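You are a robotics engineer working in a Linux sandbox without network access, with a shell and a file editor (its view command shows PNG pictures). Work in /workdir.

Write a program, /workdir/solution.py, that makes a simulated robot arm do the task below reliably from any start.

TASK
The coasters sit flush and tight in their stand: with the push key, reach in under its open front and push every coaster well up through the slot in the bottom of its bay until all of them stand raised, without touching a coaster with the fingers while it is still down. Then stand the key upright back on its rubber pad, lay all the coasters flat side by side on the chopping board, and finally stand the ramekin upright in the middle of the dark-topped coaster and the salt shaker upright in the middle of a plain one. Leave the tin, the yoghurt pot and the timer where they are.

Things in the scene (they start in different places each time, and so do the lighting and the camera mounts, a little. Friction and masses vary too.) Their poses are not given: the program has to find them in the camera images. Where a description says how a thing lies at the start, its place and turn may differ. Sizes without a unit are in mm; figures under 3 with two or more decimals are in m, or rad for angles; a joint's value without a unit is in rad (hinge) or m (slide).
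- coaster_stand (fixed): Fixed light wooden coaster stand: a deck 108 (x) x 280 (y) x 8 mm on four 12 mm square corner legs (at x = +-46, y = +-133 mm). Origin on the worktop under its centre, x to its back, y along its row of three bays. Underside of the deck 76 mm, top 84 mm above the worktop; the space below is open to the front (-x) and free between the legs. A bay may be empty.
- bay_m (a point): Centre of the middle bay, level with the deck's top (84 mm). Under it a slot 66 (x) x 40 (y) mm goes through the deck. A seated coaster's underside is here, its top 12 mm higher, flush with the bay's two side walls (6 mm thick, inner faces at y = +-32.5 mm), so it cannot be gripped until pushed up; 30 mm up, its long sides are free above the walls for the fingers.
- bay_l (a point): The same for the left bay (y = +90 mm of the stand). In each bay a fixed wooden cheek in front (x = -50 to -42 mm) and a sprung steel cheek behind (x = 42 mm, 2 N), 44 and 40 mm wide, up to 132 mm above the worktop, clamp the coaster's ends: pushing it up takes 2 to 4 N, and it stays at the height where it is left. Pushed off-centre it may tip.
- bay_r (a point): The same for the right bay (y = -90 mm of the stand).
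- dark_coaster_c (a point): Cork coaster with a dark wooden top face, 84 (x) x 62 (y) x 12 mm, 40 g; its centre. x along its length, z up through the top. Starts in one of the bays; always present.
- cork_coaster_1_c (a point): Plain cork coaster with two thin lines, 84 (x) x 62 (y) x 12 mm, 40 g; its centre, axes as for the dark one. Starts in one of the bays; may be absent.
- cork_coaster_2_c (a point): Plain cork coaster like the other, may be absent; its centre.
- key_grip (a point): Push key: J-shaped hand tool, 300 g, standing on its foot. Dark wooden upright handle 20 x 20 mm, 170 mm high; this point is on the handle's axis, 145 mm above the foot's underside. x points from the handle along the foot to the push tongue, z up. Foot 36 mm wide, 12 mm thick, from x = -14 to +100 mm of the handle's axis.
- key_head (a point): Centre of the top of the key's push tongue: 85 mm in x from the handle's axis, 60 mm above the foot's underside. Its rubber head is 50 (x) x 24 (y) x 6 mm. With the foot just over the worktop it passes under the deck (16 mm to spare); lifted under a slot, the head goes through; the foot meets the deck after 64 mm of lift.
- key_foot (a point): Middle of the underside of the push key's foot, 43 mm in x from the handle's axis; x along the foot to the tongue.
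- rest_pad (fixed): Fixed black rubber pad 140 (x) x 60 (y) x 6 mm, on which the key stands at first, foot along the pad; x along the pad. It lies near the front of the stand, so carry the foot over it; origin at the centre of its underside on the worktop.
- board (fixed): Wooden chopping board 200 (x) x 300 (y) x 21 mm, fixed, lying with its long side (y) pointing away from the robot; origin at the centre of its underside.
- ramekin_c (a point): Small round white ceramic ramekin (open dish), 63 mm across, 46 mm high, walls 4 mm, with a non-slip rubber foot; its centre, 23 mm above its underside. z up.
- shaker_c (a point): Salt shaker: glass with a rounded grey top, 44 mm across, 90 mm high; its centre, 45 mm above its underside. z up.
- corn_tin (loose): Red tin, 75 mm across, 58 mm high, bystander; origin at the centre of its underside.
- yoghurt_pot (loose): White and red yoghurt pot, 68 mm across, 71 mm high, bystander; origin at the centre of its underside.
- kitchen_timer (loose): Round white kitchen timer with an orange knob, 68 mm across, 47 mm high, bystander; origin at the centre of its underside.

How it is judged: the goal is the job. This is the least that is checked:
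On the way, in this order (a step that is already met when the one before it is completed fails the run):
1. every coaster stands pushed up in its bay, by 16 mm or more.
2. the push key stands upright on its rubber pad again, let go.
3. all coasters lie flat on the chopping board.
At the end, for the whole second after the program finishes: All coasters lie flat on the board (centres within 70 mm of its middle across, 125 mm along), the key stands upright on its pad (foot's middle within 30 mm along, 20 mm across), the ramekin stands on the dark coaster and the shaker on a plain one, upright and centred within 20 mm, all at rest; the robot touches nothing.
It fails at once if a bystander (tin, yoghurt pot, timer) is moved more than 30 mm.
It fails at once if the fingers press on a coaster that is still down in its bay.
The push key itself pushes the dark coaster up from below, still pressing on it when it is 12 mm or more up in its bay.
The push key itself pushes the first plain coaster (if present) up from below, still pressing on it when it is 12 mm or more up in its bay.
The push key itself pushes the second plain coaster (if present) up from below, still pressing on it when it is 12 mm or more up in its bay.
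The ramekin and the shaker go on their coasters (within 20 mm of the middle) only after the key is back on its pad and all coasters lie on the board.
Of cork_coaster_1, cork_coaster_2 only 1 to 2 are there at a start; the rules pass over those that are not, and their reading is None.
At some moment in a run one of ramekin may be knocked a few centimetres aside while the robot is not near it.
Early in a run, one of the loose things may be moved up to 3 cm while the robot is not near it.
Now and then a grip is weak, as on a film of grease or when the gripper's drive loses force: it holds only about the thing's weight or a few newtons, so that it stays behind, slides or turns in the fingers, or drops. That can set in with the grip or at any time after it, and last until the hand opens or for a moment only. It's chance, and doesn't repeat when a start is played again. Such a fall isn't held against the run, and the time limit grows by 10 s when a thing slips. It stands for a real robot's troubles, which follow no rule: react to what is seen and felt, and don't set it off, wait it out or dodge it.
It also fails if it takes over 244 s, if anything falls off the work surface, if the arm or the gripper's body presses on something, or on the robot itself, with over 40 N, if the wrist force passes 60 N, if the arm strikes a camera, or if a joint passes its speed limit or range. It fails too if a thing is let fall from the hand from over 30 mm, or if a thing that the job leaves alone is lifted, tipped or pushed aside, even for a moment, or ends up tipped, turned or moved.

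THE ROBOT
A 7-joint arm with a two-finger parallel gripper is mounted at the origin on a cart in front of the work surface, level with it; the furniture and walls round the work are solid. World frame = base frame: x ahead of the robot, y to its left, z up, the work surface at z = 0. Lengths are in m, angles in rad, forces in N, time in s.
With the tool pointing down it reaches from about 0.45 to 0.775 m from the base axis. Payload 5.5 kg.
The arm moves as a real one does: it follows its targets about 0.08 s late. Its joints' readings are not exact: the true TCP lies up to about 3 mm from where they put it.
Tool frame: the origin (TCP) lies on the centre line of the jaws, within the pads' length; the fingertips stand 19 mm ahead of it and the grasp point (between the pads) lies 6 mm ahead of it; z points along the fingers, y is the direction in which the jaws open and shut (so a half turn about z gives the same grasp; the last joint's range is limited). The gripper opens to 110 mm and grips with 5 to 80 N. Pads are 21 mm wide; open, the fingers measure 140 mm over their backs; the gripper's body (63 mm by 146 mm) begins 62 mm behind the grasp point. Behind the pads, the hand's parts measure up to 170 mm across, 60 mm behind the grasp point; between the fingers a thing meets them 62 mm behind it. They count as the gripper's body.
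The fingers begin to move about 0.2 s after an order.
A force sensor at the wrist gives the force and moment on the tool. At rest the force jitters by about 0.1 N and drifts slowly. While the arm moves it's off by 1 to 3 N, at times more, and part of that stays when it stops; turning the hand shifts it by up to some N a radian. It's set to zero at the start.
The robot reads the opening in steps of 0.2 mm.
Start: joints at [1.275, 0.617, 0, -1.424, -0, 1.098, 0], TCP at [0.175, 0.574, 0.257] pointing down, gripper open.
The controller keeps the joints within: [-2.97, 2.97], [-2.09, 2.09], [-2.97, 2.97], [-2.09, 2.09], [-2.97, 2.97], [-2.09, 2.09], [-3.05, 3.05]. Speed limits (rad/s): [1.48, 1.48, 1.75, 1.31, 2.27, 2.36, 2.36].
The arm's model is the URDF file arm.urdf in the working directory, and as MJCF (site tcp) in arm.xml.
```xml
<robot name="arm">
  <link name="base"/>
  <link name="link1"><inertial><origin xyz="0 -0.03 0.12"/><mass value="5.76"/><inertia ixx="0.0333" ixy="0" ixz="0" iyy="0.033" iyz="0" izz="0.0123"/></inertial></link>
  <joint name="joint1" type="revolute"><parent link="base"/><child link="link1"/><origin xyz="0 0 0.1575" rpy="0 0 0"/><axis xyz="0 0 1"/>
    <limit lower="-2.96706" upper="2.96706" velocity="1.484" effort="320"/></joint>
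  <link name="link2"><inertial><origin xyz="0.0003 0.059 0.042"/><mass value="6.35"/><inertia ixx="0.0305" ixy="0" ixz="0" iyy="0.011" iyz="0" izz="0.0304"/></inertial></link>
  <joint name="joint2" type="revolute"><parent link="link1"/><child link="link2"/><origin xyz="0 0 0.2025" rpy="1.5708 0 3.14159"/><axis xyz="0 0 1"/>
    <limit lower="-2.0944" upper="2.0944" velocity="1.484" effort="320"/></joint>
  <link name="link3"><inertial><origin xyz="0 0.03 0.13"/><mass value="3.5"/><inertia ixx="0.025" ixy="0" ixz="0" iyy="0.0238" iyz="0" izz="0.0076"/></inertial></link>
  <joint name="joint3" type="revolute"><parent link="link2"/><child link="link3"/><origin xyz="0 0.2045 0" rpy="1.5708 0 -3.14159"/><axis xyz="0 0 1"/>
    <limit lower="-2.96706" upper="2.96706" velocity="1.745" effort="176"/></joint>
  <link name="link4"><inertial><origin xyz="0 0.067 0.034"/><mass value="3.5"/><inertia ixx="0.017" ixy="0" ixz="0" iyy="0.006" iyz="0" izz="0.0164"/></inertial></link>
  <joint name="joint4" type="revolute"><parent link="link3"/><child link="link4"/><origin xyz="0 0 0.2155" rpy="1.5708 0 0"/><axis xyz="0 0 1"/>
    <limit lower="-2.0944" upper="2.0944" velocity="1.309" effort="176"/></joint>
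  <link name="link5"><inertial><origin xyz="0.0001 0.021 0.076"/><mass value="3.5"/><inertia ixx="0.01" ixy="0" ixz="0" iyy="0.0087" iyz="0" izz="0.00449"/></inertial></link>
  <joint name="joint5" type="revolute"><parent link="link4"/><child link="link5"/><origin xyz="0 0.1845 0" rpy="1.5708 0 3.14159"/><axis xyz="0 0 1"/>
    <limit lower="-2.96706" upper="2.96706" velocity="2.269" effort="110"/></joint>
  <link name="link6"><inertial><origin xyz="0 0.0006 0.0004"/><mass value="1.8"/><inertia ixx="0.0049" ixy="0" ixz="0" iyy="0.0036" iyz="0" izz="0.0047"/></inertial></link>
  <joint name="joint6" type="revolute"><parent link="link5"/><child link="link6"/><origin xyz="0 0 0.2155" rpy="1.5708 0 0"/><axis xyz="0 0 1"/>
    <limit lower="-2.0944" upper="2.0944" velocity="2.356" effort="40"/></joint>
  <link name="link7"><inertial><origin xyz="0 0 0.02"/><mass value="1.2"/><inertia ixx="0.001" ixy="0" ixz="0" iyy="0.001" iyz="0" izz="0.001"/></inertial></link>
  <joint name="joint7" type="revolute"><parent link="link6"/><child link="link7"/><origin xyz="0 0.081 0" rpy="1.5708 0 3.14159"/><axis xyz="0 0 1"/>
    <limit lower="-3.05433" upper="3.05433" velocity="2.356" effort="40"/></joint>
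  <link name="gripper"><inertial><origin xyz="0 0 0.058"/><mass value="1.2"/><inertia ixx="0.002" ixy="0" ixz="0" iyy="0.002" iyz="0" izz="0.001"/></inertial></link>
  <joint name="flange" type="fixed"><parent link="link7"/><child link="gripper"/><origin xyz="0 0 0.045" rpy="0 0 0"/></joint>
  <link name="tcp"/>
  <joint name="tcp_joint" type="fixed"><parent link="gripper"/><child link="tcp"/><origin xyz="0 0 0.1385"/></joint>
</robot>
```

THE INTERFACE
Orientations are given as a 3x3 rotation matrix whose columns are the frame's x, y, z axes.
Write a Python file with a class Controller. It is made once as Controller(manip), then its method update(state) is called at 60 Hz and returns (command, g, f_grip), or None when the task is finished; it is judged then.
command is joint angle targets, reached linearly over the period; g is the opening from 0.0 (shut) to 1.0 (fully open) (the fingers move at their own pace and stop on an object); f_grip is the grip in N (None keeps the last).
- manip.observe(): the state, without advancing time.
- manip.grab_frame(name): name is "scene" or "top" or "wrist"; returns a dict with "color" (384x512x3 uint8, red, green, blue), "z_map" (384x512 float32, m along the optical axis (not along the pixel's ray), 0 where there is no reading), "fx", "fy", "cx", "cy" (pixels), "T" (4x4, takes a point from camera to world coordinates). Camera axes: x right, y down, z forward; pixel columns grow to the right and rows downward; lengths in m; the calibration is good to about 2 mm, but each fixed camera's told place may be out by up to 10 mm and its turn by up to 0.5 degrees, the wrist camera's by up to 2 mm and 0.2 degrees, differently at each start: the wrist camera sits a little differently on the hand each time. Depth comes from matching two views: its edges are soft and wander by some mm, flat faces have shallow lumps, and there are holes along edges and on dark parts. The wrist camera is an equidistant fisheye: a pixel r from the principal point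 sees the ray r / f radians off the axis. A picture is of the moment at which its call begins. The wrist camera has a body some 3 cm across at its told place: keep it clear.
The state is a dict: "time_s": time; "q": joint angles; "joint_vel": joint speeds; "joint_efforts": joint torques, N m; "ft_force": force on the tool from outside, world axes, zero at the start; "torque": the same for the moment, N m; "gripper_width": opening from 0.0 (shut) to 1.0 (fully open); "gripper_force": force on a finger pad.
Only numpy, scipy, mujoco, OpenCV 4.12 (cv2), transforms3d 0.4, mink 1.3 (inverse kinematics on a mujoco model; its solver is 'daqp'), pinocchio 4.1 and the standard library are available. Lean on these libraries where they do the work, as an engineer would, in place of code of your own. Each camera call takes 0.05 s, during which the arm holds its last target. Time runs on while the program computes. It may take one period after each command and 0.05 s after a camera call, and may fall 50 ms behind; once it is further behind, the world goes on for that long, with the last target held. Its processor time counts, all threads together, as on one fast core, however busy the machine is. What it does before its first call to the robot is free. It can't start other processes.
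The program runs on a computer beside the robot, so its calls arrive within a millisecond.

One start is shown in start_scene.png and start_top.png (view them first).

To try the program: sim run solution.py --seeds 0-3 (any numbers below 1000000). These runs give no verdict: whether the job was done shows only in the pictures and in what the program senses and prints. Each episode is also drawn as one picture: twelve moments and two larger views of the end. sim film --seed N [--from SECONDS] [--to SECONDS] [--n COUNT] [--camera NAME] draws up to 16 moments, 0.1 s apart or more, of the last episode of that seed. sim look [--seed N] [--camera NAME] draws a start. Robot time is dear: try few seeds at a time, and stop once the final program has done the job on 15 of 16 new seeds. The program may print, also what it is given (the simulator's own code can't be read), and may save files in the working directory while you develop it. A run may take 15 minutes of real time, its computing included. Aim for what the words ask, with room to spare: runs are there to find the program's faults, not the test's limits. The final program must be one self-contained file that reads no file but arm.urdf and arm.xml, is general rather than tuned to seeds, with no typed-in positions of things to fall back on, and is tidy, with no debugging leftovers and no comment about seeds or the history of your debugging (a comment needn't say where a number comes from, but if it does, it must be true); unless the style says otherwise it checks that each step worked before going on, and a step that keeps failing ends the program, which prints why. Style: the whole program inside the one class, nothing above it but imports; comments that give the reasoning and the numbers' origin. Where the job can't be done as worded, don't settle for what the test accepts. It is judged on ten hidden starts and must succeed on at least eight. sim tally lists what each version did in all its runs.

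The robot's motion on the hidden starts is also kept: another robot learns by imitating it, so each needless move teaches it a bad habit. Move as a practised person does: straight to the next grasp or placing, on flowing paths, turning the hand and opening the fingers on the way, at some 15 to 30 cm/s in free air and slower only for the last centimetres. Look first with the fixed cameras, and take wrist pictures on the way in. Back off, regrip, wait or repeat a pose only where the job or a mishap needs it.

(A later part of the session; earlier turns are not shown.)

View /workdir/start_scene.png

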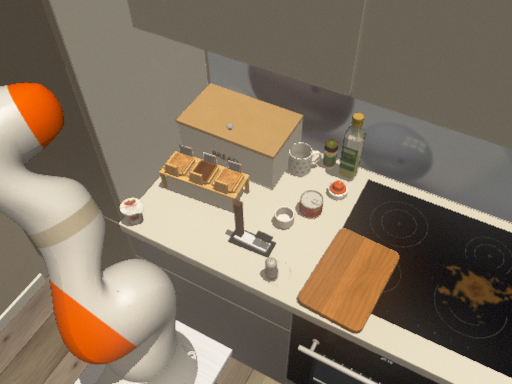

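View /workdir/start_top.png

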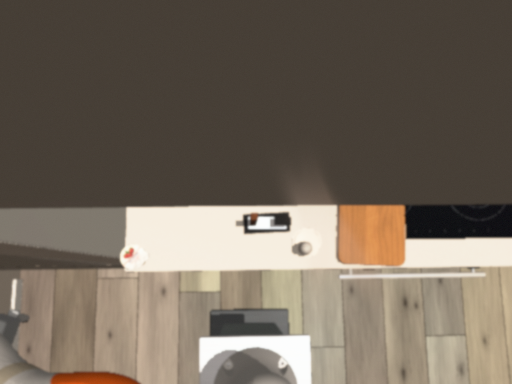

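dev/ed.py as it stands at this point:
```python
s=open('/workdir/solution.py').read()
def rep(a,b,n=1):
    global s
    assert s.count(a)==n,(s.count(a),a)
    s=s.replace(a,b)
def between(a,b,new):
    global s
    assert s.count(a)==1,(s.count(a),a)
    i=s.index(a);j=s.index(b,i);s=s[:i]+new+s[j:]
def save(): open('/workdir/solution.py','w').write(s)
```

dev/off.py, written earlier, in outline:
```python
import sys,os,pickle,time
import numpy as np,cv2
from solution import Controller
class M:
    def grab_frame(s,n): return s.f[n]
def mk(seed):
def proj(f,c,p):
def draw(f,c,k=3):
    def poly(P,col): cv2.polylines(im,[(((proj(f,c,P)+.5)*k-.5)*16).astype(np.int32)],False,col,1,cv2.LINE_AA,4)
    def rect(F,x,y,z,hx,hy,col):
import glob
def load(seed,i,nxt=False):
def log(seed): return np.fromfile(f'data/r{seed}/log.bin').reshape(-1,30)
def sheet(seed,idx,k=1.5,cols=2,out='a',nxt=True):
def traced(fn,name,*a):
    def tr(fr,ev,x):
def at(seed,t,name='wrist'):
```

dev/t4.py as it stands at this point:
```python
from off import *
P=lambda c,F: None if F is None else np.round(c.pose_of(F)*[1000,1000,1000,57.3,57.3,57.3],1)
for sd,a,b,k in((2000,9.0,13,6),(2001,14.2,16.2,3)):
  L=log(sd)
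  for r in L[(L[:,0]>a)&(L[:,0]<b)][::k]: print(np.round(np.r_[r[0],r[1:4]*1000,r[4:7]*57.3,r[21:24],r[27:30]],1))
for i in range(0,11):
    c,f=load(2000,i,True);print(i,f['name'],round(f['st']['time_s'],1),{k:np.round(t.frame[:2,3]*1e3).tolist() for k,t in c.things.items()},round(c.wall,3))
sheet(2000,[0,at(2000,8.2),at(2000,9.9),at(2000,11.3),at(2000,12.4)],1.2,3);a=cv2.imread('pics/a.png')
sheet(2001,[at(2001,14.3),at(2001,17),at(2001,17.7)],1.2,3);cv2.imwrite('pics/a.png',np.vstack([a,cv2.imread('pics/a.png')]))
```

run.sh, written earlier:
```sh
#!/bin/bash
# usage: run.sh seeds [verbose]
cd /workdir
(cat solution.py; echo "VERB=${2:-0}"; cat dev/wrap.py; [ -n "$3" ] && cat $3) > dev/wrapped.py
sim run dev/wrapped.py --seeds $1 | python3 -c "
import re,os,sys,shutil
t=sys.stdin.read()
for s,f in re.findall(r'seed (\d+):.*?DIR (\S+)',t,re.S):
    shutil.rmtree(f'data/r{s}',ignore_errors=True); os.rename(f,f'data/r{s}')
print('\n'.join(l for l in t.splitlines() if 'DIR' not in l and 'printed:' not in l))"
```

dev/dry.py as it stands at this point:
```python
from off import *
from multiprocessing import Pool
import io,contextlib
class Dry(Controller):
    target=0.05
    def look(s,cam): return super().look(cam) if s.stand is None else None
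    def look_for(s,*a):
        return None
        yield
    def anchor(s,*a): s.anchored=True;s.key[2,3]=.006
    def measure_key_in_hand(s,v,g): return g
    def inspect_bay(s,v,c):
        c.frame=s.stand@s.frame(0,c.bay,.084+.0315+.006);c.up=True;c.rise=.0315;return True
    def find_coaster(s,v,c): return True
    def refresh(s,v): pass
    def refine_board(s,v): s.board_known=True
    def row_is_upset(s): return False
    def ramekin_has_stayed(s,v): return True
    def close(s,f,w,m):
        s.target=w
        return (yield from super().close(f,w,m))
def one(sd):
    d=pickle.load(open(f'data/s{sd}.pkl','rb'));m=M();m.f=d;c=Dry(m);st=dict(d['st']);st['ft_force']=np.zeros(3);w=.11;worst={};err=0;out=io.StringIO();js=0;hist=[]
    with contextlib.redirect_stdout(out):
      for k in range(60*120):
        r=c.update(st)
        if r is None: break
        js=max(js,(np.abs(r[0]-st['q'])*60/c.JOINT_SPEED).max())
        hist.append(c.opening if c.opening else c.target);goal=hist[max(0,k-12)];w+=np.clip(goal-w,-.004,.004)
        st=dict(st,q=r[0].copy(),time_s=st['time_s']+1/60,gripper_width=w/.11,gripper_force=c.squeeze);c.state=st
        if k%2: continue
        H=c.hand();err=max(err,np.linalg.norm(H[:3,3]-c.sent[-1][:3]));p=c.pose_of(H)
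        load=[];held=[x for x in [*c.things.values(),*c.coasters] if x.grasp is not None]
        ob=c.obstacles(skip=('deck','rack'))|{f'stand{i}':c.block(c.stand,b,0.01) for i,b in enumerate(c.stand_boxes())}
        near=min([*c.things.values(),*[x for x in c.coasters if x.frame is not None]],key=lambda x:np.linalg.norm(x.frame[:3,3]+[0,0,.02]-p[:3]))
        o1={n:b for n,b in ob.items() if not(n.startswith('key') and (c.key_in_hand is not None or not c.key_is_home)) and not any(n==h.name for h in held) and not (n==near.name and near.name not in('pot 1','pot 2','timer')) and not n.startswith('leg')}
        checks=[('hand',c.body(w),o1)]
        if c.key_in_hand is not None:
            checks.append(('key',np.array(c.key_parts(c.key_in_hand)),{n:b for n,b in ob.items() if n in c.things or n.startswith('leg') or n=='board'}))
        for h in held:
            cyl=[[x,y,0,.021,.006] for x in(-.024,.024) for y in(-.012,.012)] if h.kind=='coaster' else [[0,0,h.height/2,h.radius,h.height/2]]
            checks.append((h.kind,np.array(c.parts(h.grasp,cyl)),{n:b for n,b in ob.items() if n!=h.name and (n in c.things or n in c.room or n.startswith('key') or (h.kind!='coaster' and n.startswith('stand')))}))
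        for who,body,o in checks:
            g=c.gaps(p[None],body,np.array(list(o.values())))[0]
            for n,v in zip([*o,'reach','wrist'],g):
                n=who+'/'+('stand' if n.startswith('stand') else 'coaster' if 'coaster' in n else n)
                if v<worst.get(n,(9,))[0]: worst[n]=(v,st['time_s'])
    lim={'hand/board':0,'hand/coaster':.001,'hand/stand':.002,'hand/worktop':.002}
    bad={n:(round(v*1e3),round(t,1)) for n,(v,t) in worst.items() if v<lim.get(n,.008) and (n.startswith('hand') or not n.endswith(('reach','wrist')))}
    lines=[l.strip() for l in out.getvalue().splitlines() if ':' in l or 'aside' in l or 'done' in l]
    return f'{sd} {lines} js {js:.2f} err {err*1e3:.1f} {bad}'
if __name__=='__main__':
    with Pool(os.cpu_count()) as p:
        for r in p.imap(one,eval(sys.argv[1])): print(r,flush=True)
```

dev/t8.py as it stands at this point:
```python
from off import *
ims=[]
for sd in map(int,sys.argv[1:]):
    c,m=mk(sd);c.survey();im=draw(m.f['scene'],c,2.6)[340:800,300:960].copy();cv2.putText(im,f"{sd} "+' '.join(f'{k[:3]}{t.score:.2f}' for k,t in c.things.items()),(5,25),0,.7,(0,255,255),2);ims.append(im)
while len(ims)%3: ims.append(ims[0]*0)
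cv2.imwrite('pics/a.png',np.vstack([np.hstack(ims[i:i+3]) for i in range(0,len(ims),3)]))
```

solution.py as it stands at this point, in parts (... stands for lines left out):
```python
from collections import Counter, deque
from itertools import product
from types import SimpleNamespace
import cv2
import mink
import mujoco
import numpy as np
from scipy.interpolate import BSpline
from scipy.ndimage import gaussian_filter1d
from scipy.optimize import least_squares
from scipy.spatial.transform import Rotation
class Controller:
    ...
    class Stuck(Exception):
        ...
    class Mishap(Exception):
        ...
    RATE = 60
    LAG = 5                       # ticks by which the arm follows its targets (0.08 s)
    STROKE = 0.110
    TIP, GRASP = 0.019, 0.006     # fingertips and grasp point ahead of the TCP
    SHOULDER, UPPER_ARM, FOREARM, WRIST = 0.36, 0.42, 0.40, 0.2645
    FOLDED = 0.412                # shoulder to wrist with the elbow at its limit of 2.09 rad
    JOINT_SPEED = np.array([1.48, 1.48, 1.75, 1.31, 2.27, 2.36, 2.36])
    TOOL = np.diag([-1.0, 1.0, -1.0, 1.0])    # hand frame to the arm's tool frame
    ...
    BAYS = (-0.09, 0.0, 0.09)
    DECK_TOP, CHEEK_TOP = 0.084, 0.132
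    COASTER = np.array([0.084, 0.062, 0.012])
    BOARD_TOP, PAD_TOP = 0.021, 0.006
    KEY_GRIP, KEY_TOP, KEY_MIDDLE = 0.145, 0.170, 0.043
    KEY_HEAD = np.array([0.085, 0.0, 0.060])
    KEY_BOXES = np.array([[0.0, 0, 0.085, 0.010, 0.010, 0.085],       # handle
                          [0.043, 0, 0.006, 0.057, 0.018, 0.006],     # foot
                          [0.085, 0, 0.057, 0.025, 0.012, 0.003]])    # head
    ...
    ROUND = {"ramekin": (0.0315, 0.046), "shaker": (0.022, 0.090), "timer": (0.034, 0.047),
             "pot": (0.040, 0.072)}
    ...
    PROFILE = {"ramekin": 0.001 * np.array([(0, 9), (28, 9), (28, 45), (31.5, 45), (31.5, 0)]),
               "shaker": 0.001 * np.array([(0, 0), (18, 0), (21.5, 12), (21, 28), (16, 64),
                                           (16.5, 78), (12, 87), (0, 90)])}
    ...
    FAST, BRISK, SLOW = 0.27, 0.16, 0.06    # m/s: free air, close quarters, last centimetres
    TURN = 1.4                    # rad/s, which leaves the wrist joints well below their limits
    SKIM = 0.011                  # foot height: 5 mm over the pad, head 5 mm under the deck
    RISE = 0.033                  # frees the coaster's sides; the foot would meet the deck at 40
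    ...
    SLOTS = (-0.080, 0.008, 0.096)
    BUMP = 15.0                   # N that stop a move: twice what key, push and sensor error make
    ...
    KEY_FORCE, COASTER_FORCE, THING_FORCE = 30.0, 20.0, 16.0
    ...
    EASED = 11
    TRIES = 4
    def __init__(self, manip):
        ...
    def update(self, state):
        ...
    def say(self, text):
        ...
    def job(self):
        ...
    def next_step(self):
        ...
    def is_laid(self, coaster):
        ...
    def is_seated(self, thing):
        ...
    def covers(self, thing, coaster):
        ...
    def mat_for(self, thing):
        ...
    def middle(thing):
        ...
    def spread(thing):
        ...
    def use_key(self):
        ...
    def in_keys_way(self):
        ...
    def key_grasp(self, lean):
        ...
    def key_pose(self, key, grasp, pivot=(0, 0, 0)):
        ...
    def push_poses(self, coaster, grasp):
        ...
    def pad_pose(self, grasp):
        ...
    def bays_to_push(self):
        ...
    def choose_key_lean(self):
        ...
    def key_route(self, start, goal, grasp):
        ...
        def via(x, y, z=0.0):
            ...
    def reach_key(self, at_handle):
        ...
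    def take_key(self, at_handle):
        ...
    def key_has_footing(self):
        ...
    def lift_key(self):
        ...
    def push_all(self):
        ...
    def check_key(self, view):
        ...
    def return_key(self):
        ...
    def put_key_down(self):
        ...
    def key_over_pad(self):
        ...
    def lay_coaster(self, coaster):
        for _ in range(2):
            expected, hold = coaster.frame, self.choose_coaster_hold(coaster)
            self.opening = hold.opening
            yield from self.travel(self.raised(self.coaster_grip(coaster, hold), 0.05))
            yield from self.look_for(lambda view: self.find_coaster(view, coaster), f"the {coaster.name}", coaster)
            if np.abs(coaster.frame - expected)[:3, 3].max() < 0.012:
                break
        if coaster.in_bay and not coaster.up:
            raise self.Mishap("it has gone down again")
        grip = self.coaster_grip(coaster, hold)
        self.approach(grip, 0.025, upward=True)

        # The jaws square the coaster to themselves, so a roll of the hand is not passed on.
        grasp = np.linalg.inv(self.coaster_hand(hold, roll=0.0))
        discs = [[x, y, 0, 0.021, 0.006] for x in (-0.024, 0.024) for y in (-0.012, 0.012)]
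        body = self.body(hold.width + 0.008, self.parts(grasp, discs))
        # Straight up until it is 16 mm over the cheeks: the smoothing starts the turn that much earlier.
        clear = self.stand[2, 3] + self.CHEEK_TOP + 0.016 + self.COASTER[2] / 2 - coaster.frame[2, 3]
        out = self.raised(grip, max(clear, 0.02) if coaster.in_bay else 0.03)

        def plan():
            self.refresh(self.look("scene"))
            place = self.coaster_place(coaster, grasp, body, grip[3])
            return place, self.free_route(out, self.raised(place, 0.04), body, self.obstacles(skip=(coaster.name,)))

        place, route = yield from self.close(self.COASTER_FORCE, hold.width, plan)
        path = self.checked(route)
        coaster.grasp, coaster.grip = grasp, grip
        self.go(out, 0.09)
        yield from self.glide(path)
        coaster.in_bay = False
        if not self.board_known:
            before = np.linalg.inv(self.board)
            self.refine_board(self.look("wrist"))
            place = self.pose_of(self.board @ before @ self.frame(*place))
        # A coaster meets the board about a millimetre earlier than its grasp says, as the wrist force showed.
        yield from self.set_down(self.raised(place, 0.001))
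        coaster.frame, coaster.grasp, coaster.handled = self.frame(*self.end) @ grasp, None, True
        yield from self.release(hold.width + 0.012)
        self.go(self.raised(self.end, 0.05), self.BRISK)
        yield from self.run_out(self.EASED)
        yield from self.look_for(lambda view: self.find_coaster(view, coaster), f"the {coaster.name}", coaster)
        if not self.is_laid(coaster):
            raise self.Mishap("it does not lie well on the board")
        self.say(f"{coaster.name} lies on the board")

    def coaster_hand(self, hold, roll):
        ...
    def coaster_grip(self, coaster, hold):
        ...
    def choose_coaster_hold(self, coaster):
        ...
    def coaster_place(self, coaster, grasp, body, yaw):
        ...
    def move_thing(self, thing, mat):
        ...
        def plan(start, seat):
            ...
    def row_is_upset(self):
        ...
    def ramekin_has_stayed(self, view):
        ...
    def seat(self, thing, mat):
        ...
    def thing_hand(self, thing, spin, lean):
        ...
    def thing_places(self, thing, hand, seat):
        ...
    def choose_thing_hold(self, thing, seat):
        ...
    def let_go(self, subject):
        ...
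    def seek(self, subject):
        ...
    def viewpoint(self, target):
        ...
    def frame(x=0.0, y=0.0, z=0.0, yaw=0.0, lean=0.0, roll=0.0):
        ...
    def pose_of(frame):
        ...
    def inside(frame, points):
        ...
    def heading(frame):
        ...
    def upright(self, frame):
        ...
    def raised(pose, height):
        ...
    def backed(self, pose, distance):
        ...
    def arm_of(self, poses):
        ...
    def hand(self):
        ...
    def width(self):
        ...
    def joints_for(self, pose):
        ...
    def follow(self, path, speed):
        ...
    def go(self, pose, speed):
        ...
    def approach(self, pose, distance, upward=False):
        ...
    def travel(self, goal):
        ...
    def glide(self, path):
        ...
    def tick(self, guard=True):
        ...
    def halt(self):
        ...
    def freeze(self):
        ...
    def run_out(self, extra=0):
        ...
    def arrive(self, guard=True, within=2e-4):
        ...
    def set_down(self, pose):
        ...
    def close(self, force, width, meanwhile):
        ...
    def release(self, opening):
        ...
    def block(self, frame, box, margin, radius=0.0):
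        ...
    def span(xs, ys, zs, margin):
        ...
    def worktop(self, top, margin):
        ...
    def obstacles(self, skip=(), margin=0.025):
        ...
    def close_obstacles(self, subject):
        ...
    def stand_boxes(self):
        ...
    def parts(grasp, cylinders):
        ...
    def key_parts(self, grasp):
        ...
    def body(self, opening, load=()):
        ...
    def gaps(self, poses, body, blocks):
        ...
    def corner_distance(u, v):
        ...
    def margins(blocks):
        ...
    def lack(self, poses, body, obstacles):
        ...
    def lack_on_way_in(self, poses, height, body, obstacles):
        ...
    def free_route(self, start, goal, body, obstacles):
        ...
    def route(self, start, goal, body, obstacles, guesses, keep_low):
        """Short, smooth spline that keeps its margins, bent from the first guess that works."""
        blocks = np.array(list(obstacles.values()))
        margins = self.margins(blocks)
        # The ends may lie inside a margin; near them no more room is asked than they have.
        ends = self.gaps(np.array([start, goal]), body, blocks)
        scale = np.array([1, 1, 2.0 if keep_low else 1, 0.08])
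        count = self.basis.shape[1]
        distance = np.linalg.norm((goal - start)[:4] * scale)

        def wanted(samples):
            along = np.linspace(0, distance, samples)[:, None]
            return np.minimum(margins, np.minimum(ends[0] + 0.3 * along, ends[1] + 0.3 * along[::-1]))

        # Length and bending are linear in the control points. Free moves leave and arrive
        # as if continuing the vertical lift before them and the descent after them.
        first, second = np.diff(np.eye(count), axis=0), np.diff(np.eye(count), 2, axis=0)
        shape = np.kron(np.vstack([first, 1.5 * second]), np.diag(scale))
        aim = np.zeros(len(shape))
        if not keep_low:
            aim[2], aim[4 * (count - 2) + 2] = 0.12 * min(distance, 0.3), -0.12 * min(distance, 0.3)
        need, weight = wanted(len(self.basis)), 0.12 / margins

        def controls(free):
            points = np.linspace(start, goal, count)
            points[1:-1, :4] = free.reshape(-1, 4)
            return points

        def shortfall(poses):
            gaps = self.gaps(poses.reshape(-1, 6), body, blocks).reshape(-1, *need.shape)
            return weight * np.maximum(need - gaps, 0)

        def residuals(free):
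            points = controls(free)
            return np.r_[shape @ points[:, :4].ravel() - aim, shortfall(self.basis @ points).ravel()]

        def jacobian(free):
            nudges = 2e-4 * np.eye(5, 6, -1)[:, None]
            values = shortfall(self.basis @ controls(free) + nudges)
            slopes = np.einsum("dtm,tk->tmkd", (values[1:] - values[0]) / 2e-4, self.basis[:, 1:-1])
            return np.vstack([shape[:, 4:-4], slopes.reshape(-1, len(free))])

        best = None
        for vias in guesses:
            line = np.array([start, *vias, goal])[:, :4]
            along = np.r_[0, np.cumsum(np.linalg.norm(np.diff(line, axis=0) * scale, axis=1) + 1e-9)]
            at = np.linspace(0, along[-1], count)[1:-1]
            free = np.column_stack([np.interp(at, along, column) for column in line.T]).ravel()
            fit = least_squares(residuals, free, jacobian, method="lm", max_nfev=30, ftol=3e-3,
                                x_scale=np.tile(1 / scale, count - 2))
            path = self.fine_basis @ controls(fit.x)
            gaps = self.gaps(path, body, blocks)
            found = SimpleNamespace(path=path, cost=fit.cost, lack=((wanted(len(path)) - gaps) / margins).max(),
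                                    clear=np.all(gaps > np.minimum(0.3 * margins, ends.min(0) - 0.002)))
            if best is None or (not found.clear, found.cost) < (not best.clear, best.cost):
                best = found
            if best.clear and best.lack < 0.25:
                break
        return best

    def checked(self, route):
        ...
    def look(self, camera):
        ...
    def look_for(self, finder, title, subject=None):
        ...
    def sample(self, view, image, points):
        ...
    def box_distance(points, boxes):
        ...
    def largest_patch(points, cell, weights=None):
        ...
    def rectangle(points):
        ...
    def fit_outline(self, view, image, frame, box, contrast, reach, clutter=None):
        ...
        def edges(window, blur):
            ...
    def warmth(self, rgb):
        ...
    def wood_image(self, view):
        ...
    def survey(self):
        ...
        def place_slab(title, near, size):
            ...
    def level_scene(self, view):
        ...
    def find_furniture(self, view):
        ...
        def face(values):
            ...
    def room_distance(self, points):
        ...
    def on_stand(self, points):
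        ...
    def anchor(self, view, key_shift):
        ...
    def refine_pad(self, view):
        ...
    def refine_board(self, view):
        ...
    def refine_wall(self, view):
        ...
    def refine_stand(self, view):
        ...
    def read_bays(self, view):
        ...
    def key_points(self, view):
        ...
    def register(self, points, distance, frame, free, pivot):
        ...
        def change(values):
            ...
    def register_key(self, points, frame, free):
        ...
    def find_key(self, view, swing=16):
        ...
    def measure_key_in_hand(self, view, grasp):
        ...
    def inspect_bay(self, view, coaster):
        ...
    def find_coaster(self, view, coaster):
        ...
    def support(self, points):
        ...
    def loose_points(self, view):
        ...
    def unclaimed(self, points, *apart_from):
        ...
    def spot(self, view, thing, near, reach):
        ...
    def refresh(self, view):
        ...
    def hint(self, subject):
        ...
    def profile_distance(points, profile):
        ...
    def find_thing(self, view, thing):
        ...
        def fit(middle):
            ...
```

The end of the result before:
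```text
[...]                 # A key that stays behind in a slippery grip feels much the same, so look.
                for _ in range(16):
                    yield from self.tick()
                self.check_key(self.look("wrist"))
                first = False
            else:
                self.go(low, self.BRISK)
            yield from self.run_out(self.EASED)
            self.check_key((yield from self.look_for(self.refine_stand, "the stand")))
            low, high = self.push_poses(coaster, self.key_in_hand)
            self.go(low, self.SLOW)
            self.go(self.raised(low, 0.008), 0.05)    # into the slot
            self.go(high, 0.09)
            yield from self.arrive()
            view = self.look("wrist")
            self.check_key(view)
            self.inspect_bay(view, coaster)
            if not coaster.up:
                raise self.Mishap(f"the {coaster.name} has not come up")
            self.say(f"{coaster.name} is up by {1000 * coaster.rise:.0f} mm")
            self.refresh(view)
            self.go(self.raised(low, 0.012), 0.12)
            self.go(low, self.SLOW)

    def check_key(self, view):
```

```bash
cd /workdir/dev && python3 - <<'E'
s=open('dry.py').read()
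s=s.replace("def one(sd):\n","def one(sd):\n    pot=None\n    if isinstance(sd,tuple): sd,*pot=sd\n")
s=s.replace("    def close(s,f,w,m):","""    pot=None
    def survey(s):
        super().survey()
        if s.pot:
            p=max((t for t in s.things.values() if t.kind=='pot'),key=lambda t:t.frame[1,3]);p.frame=s.frame(*(s.stand@[-.085+s.pot[0]/1e3,.09+s.pot[1]/1e3,0,1])[:2])
    def close(s,f,w,m):""")
s=s.replace("c=Dry(m);","c=Dry(m);c.pot=pot;true=[9,9];")
s=s.replace("        for h in held:","""            K=H@c.key_in_hand
            for t in c.things.values():
                if t.kind=='pot':
                    true[0]=min(true[0],c.box_distance(c.inside(K,t.frame[None,:3,3]+[0,0,.07]),c.KEY_BOXES[:1])[0]-.034)
                    z=min(K[2,3]+.012,.07);true[1]=min(true[1],c.box_distance(c.inside(K,t.frame[None,:3,3]+[0,0,z]),c.KEY_BOXES[1:2])[0]-(.025+.1*z))
        for h in held:""")
s=s.replace("return f'{sd} {lines}","return f'{sd} {pot} handle/foot {np.round(np.array(true)*1e3)} {lines}")
open('dry.py','w').write(s)
E
python3 dry.py "[81,82,80,0,33,39,45,62,(81,-38,0),(81,-45,-15),(81,-35,20),(81,-28,40),(39,-40,15),(39,-30,30),(80,-40,10),(62,-40,20)]"
```

```text
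81 None handle/foot [5. 6.] ['40.9 s  done'] js 0.73 err 0.0 {'key/pot 2': (-9, 11.0)}
82 None handle/foot [65. 59.] ['39.3 s  done'] js 0.67 err 0.0 {}
80 None handle/foot [14.  7.] ['50.3 s  done'] js 0.80 err 0.0 {'key/pot 1': (-1, 11.2)}
0 None handle/foot [26. 21.] ['49.8 s  done'] js 0.73 err 0.0 {}
33 None handle/foot [25. 20.] ['42.5 s  done'] js 0.59 err 0.0 {}
39 None handle/foot [22. 17.] ['51.2 s  done'] js 0.72 err 0.0 {}
45 None handle/foot [27. 21.] ['50.3 s  done'] js 0.79 err 0.0 {}
62 None handle/foot [27. 21.] ['40.9 s  done'] js 0.68 err 0.0 {}
81 [-38, 0] handle/foot [-2.  0.] ['40.9 s  done'] js 0.73 err 0.0 {'key/pot 2': (-16, 11.0)}
81 [-45, -15] handle/foot [5. 7.] ['10.3 s  key: there is no clear way', '11.9 s  key: there is no clear way', '12.9 s  key: there is no clear way', '13.9 s  key: there is no clear way', '14.9 s  key: there is no clear way', '15.9 s  key: there is no clear way', '16.4 s  giving up: the work with the key keeps failing'] js 0.70 err 0.0 {'key/pot 2': (-9, 9.3)}
81 [-35, 20] handle/foot [6. 1.] ['40.8 s  done'] js 0.73 err 0.0 {'key/pot 2': (-6, 9.5)}
81 [-28, 40] handle/foot [19. 13.] ['40.8 s  done'] js 0.73 err 0.0 {'key/pot 2': (5, 9.5)}
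39 [-40, 15] handle/foot [6. 3.] ['51.2 s  done'] js 0.72 err 0.0 {'key/pot 1': (-5, 11.2)}
39 [-30, 30] handle/foot [11.  6.] ['51.2 s  done'] js 0.72 err 0.0 {'key/pot 1': (-2, 11.2)}
80 [-40, 10] handle/foot [-1. -3.] ['50.4 s  done'] js 0.80 err 0.0 {'key/pot 1': (-14, 12.8)}
62 [-40, 20] handle/foot [10.  5.] ['40.9 s  done'] js 0.68 err 0.0 {'key/pot 2': (-2, 9.6)}
```

```bash
cd /workdir && cat > dev/e1.py <<'E'
from ed import *
rep('''        best = None
        for vias in guesses:''','''        # An end that lies inside an obstacle shows that the model is too stout there.
        tightest = ends.min(axis=0)
        least = np.minimum(0.3 * margins, np.minimum(tightest, 1.6 * tightest) - 0.002)
        best = None
        for vias in guesses:''')
rep("clear=np.all(gaps > np.minimum(0.3 * margins, ends.min(0) - 0.002)))","clear=np.all(gaps > least))")
save()
E
cd dev && python3 e1.py; python3 dry.py "[(81,-45,-15),(81,-42,-5)]"; cd ..; dev/run.sh 2000,2001 1 | grep -v -E "ramekin True|shaker True|inhand|  stand \["
cat > dev/pot.py <<'E'
from off import *
rows=[]
for sd in map(int,sys.argv[1:]):
  n=len(glob.glob(f'data/r{sd}/f*'));row=[]
  c1,_=load(sd,2);pot=max((t for t in c1.things.values() if t.kind=='pot'),key=lambda t:t.frame[1,3])
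  S=[i for i in range(n) if load(sd,i)[1]['name']=='scene']
  for i in (S[0],S[-1]):
    c,f=load(sd,i);u,v=proj(f,c1,pot.frame[:3,3]+[0,0,.04])[0].astype(int)
    a=cv2.resize(f['color'][v-24:v+24,u-32:u+32,::-1],None,fx=8,fy=8,interpolation=cv2.INTER_CUBIC)
    cv2.line(a,(256,0),(256,384),(0,255,0));cv2.line(a,(0,150),(512,150),(0,255,0));row.append(a)
  rows.append(np.hstack(row));L=log(sd);F=np.linalg.norm(L[:,21:24],axis=1);print(sd,np.round(L[F>8][:,[0,21,22,23]],1))
cv2.imwrite('pics/a.png',np.vstack(rows))
E
cd dev; python3 pot.py 2000 2001
```

View /workdir/pics/a.png

```text
81 [-45, -15] handle/foot [5. 7.] ['10.3 s  key: there is no clear way', '11.9 s  key: there is no clear way', '12.9 s  key: there is no clear way', '13.9 s  key: there is no clear way', '14.9 s  key: there is no clear way', '15.9 s  key: there is no clear way', '16.4 s  giving up: the work with the key keeps failing'] js 0.70 err 0.0 {'key/pot 2': (-9, 9.3)}
81 [-42, -5] handle/foot [3. 4.] ['40.9 s  done'] js 0.73 err 0.0 {'key/pot 2': (-12, 11.0)}
seed 2000: ran (46.87 s, 0.42 s of it while the program computed)
  peaks (forces smoothed over 0.04 s; joint_speed as a share of its limit): {'wrist_N': 8.64, 'joint_speed': 0.69}
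       3.4 s     key True [490.  -14.9   8.1 -86.3  -0.3   0. ] pad [478.9 -62.2   0.  -91. ]
       8.2 s  dark coaster of the right bay is up by 32 mm
      11.0 s  plain coaster of the left bay is up by 31 mm
      15.3 s     key True [485.5 -22.9   8.1 -90.1  -0.2  -0.1] pad [485.4 -65.9   2.4 -89.8]
      15.3 s  key is back on its pad
      16.8 s     coaster True [529.6 116.1 124.9   0.5   0.2   0.1]
      21.9 s     coaster True [ 516.2 -376.5   29.7  -87.5    0.     0. ]
      21.9 s  dark coaster of the right bay lies on the board
      24.8 s     coaster True [530.1 295.7 124.4   0.6   0.2   0. ]
      25.6 s  the ramekin has moved by 54 mm
      30.6 s     coaster True [ 428.4 -379.8   29.   -87.5    0.     0. ]
      30.6 s  plain coaster of the left bay lies on the board
      33.9 s  set the ramekin: it has slipped out of the fingers
      39.5 s     coaster True [ 514.9 -374.7   29.9  -87.5    0.     0. ]
      39.5 s  ramekin stands on the dark coaster of the right bay
      45.4 s     coaster True [ 427.5 -377.7   29.5  -87.5    0.     0. ]
      45.4 s  shaker stands on the plain coaster of the left bay
      45.6 s  done
seed 2001: ran (42.3 s, 0.27 s of it while the program computed)
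  peaks (forces smoothed over 0.04 s; joint_speed as a share of its limit): {'wrist_N': 18.94, 'joint_speed': 0.67}
       2.8 s     key True [439.6 144.6   6.2 -89.3   0.1  -0.2] pad [442.2 106.1   0.  -87. ]
       3.9 s  the ramekin has moved by 29 mm
       6.8 s  plain coaster of the right bay is up by 31 mm
       9.8 s  dark coaster of the left bay is up by 32 mm
      12.9 s     key True [443.2 139.4   6.2 -87.9   0.1  -0.3] pad [444.1  96.   -0.2 -85.6]
      12.9 s  key is back on its pad
      14.3 s     coaster True [598.9 114.  122.8   6.    0.3   0. ]
      19.5 s     coaster True [ 410.6 -377.5   27.7   87.4    0.     0. ]
      19.5 s  plain coaster of the right bay lies on the board
      22.5 s     coaster True [582.3 292.8 123.4   5.8   0.3  -0.1]
      28.2 s     coaster True [ 499.  -381.2   28.4   87.4    0.     0. ]
      28.2 s  dark coaster of the left bay lies on the board
      34.0 s     coaster True [ 501.  -383.    28.3   89.4    0.     0. ]
      34.0 s  ramekin stands on the dark coaster of the left bay
      40.8 s     coaster True [ 410.5 -377.8   27.5   85.4    0.     0. ]
      40.8 s  shaker stands on the plain coaster of the right bay
      41.0 s  done
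seed 2000 drawn, picture: /workdir/pics/film_126_2000.png
seed 2001 drawn, picture: /workdir/pics/film_126_2001.png
2 run
2000 [[29.8 -3.8  2.2 16.6]
 [29.9 -2.   1.1  8.1]
 [29.9 -1.8  0.7 10.4]]
2001 [[27.5 -1.6  1.9 12.8]
 [27.5 -2.1  2.1 14.8]
 [27.5 -2.6  2.8 16.5]
 [27.6 -3.1  2.9 17.7]
 [27.6 -3.1  3.4 18.3]
 [27.6 -3.3  3.3 18.7]
 [27.6 -3.3  3.7 18.8]
 [27.6 -3.4  3.5 18.9]
 [27.6 -3.4  3.6 18.6]
 [27.6 -3.3  3.4 18.6]
 [27.7 -3.4  3.7 18.4]
 [30.8 11.1 -0.7 -1. ]]
```

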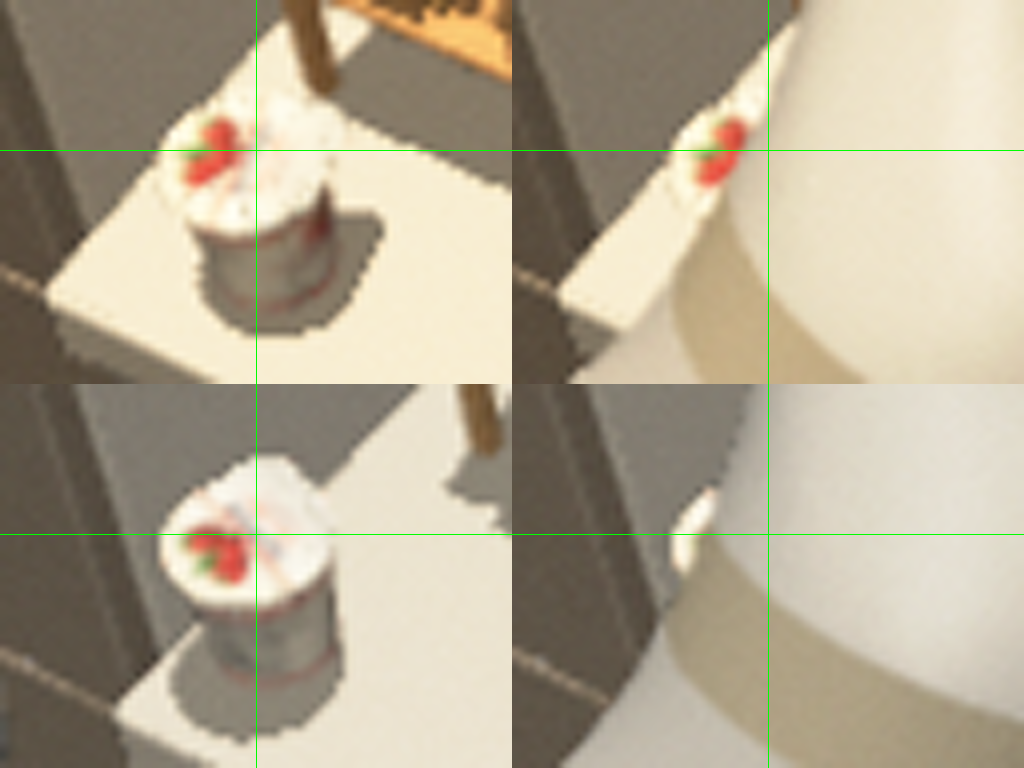

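```bash
cd /workdir && cat > dev/e1.py <<'E'
from ed import *
rep('''        # An end that lies inside an obstacle shows that the model is too stout there.
        tightest = ends.min(axis=0)
        least = np.minimum(0.3 * margins, np.minimum(tightest, 1.6 * tightest) - 0.002)
        best = None
''','''        best, least = None, np.minimum(0.3 * margins, ends.min(axis=0) - 0.002)
''')
rep('''        # A coaster meets the board about a millimetre earlier than its grasp says, as the wrist force showed.
        yield from self.set_down(self.raised(place, 0.001))
''','''        # Coasters meet the board 1 to 3 mm earlier than their grasp says, as the wrist force showed.
        yield from self.set_down(self.raised(place, 0.002))
''')
save()
E
cd dev && python3 e1.py; python3 dry.py "[(81,-45,-15),(81,-42,-5),(81,-38,0),(80,-40,10)]"; cat > t4.py <<'E'
from dry import *
d=pickle.load(open('data/s81.pkl','rb'));m=M();m.f=d;c=Dry(m);c.pot=[-45,-15];c.state=d['st'];c.end=c.pose_of(c.hand());c.survey()
g=c.key_grasp(0);b=c.bays_to_push();home=c.pad_pose(g)
r,loc=traced(c.key_route,'route',c.push_poses(b[-1],g)[0],home,g)
G=c.gaps(r.path,loc['body'],loc['blocks']);names=list(loc['obstacles'])+['reach','wrist']
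print([(n,round(G[:,i].min()*1e3,1),round(loc['least'][i]*1e3,1)) for i,n in enumerate(names) if G[:,i].min()<.01])
E
python3 t4.py
```

```text
81 [-45, -15] handle/foot [5. 7.] ['10.3 s  key: there is no clear way', '11.9 s  key: there is no clear way', '12.9 s  key: there is no clear way', '13.9 s  key: there is no clear way', '14.9 s  key: there is no clear way', '15.9 s  key: there is no clear way', '16.4 s  giving up: the work with the key keeps failing'] js 0.70 err 0.0 {'key/pot 2': (-9, 9.3)}
81 [-42, -5] handle/foot [3. 4.] ['40.9 s  done'] js 0.72 err 0.0 {'key/pot 2': (-12, 11.0)}
81 [-38, 0] handle/foot [-2.  0.] ['40.9 s  done'] js 0.72 err 0.0 {'key/pot 2': (-16, 11.0)}
80 [-40, 10] handle/foot [-1. -3.] ['50.4 s  done'] js 0.80 err 0.0 {'key/pot 1': (-14, 12.8)}
[('worktop', np.float64(5.0), np.float64(1.5)), ('deck', np.float64(5.0), np.float64(1.5)), ('pot 2', np.float64(-8.9), np.float64(-9.6))]
```

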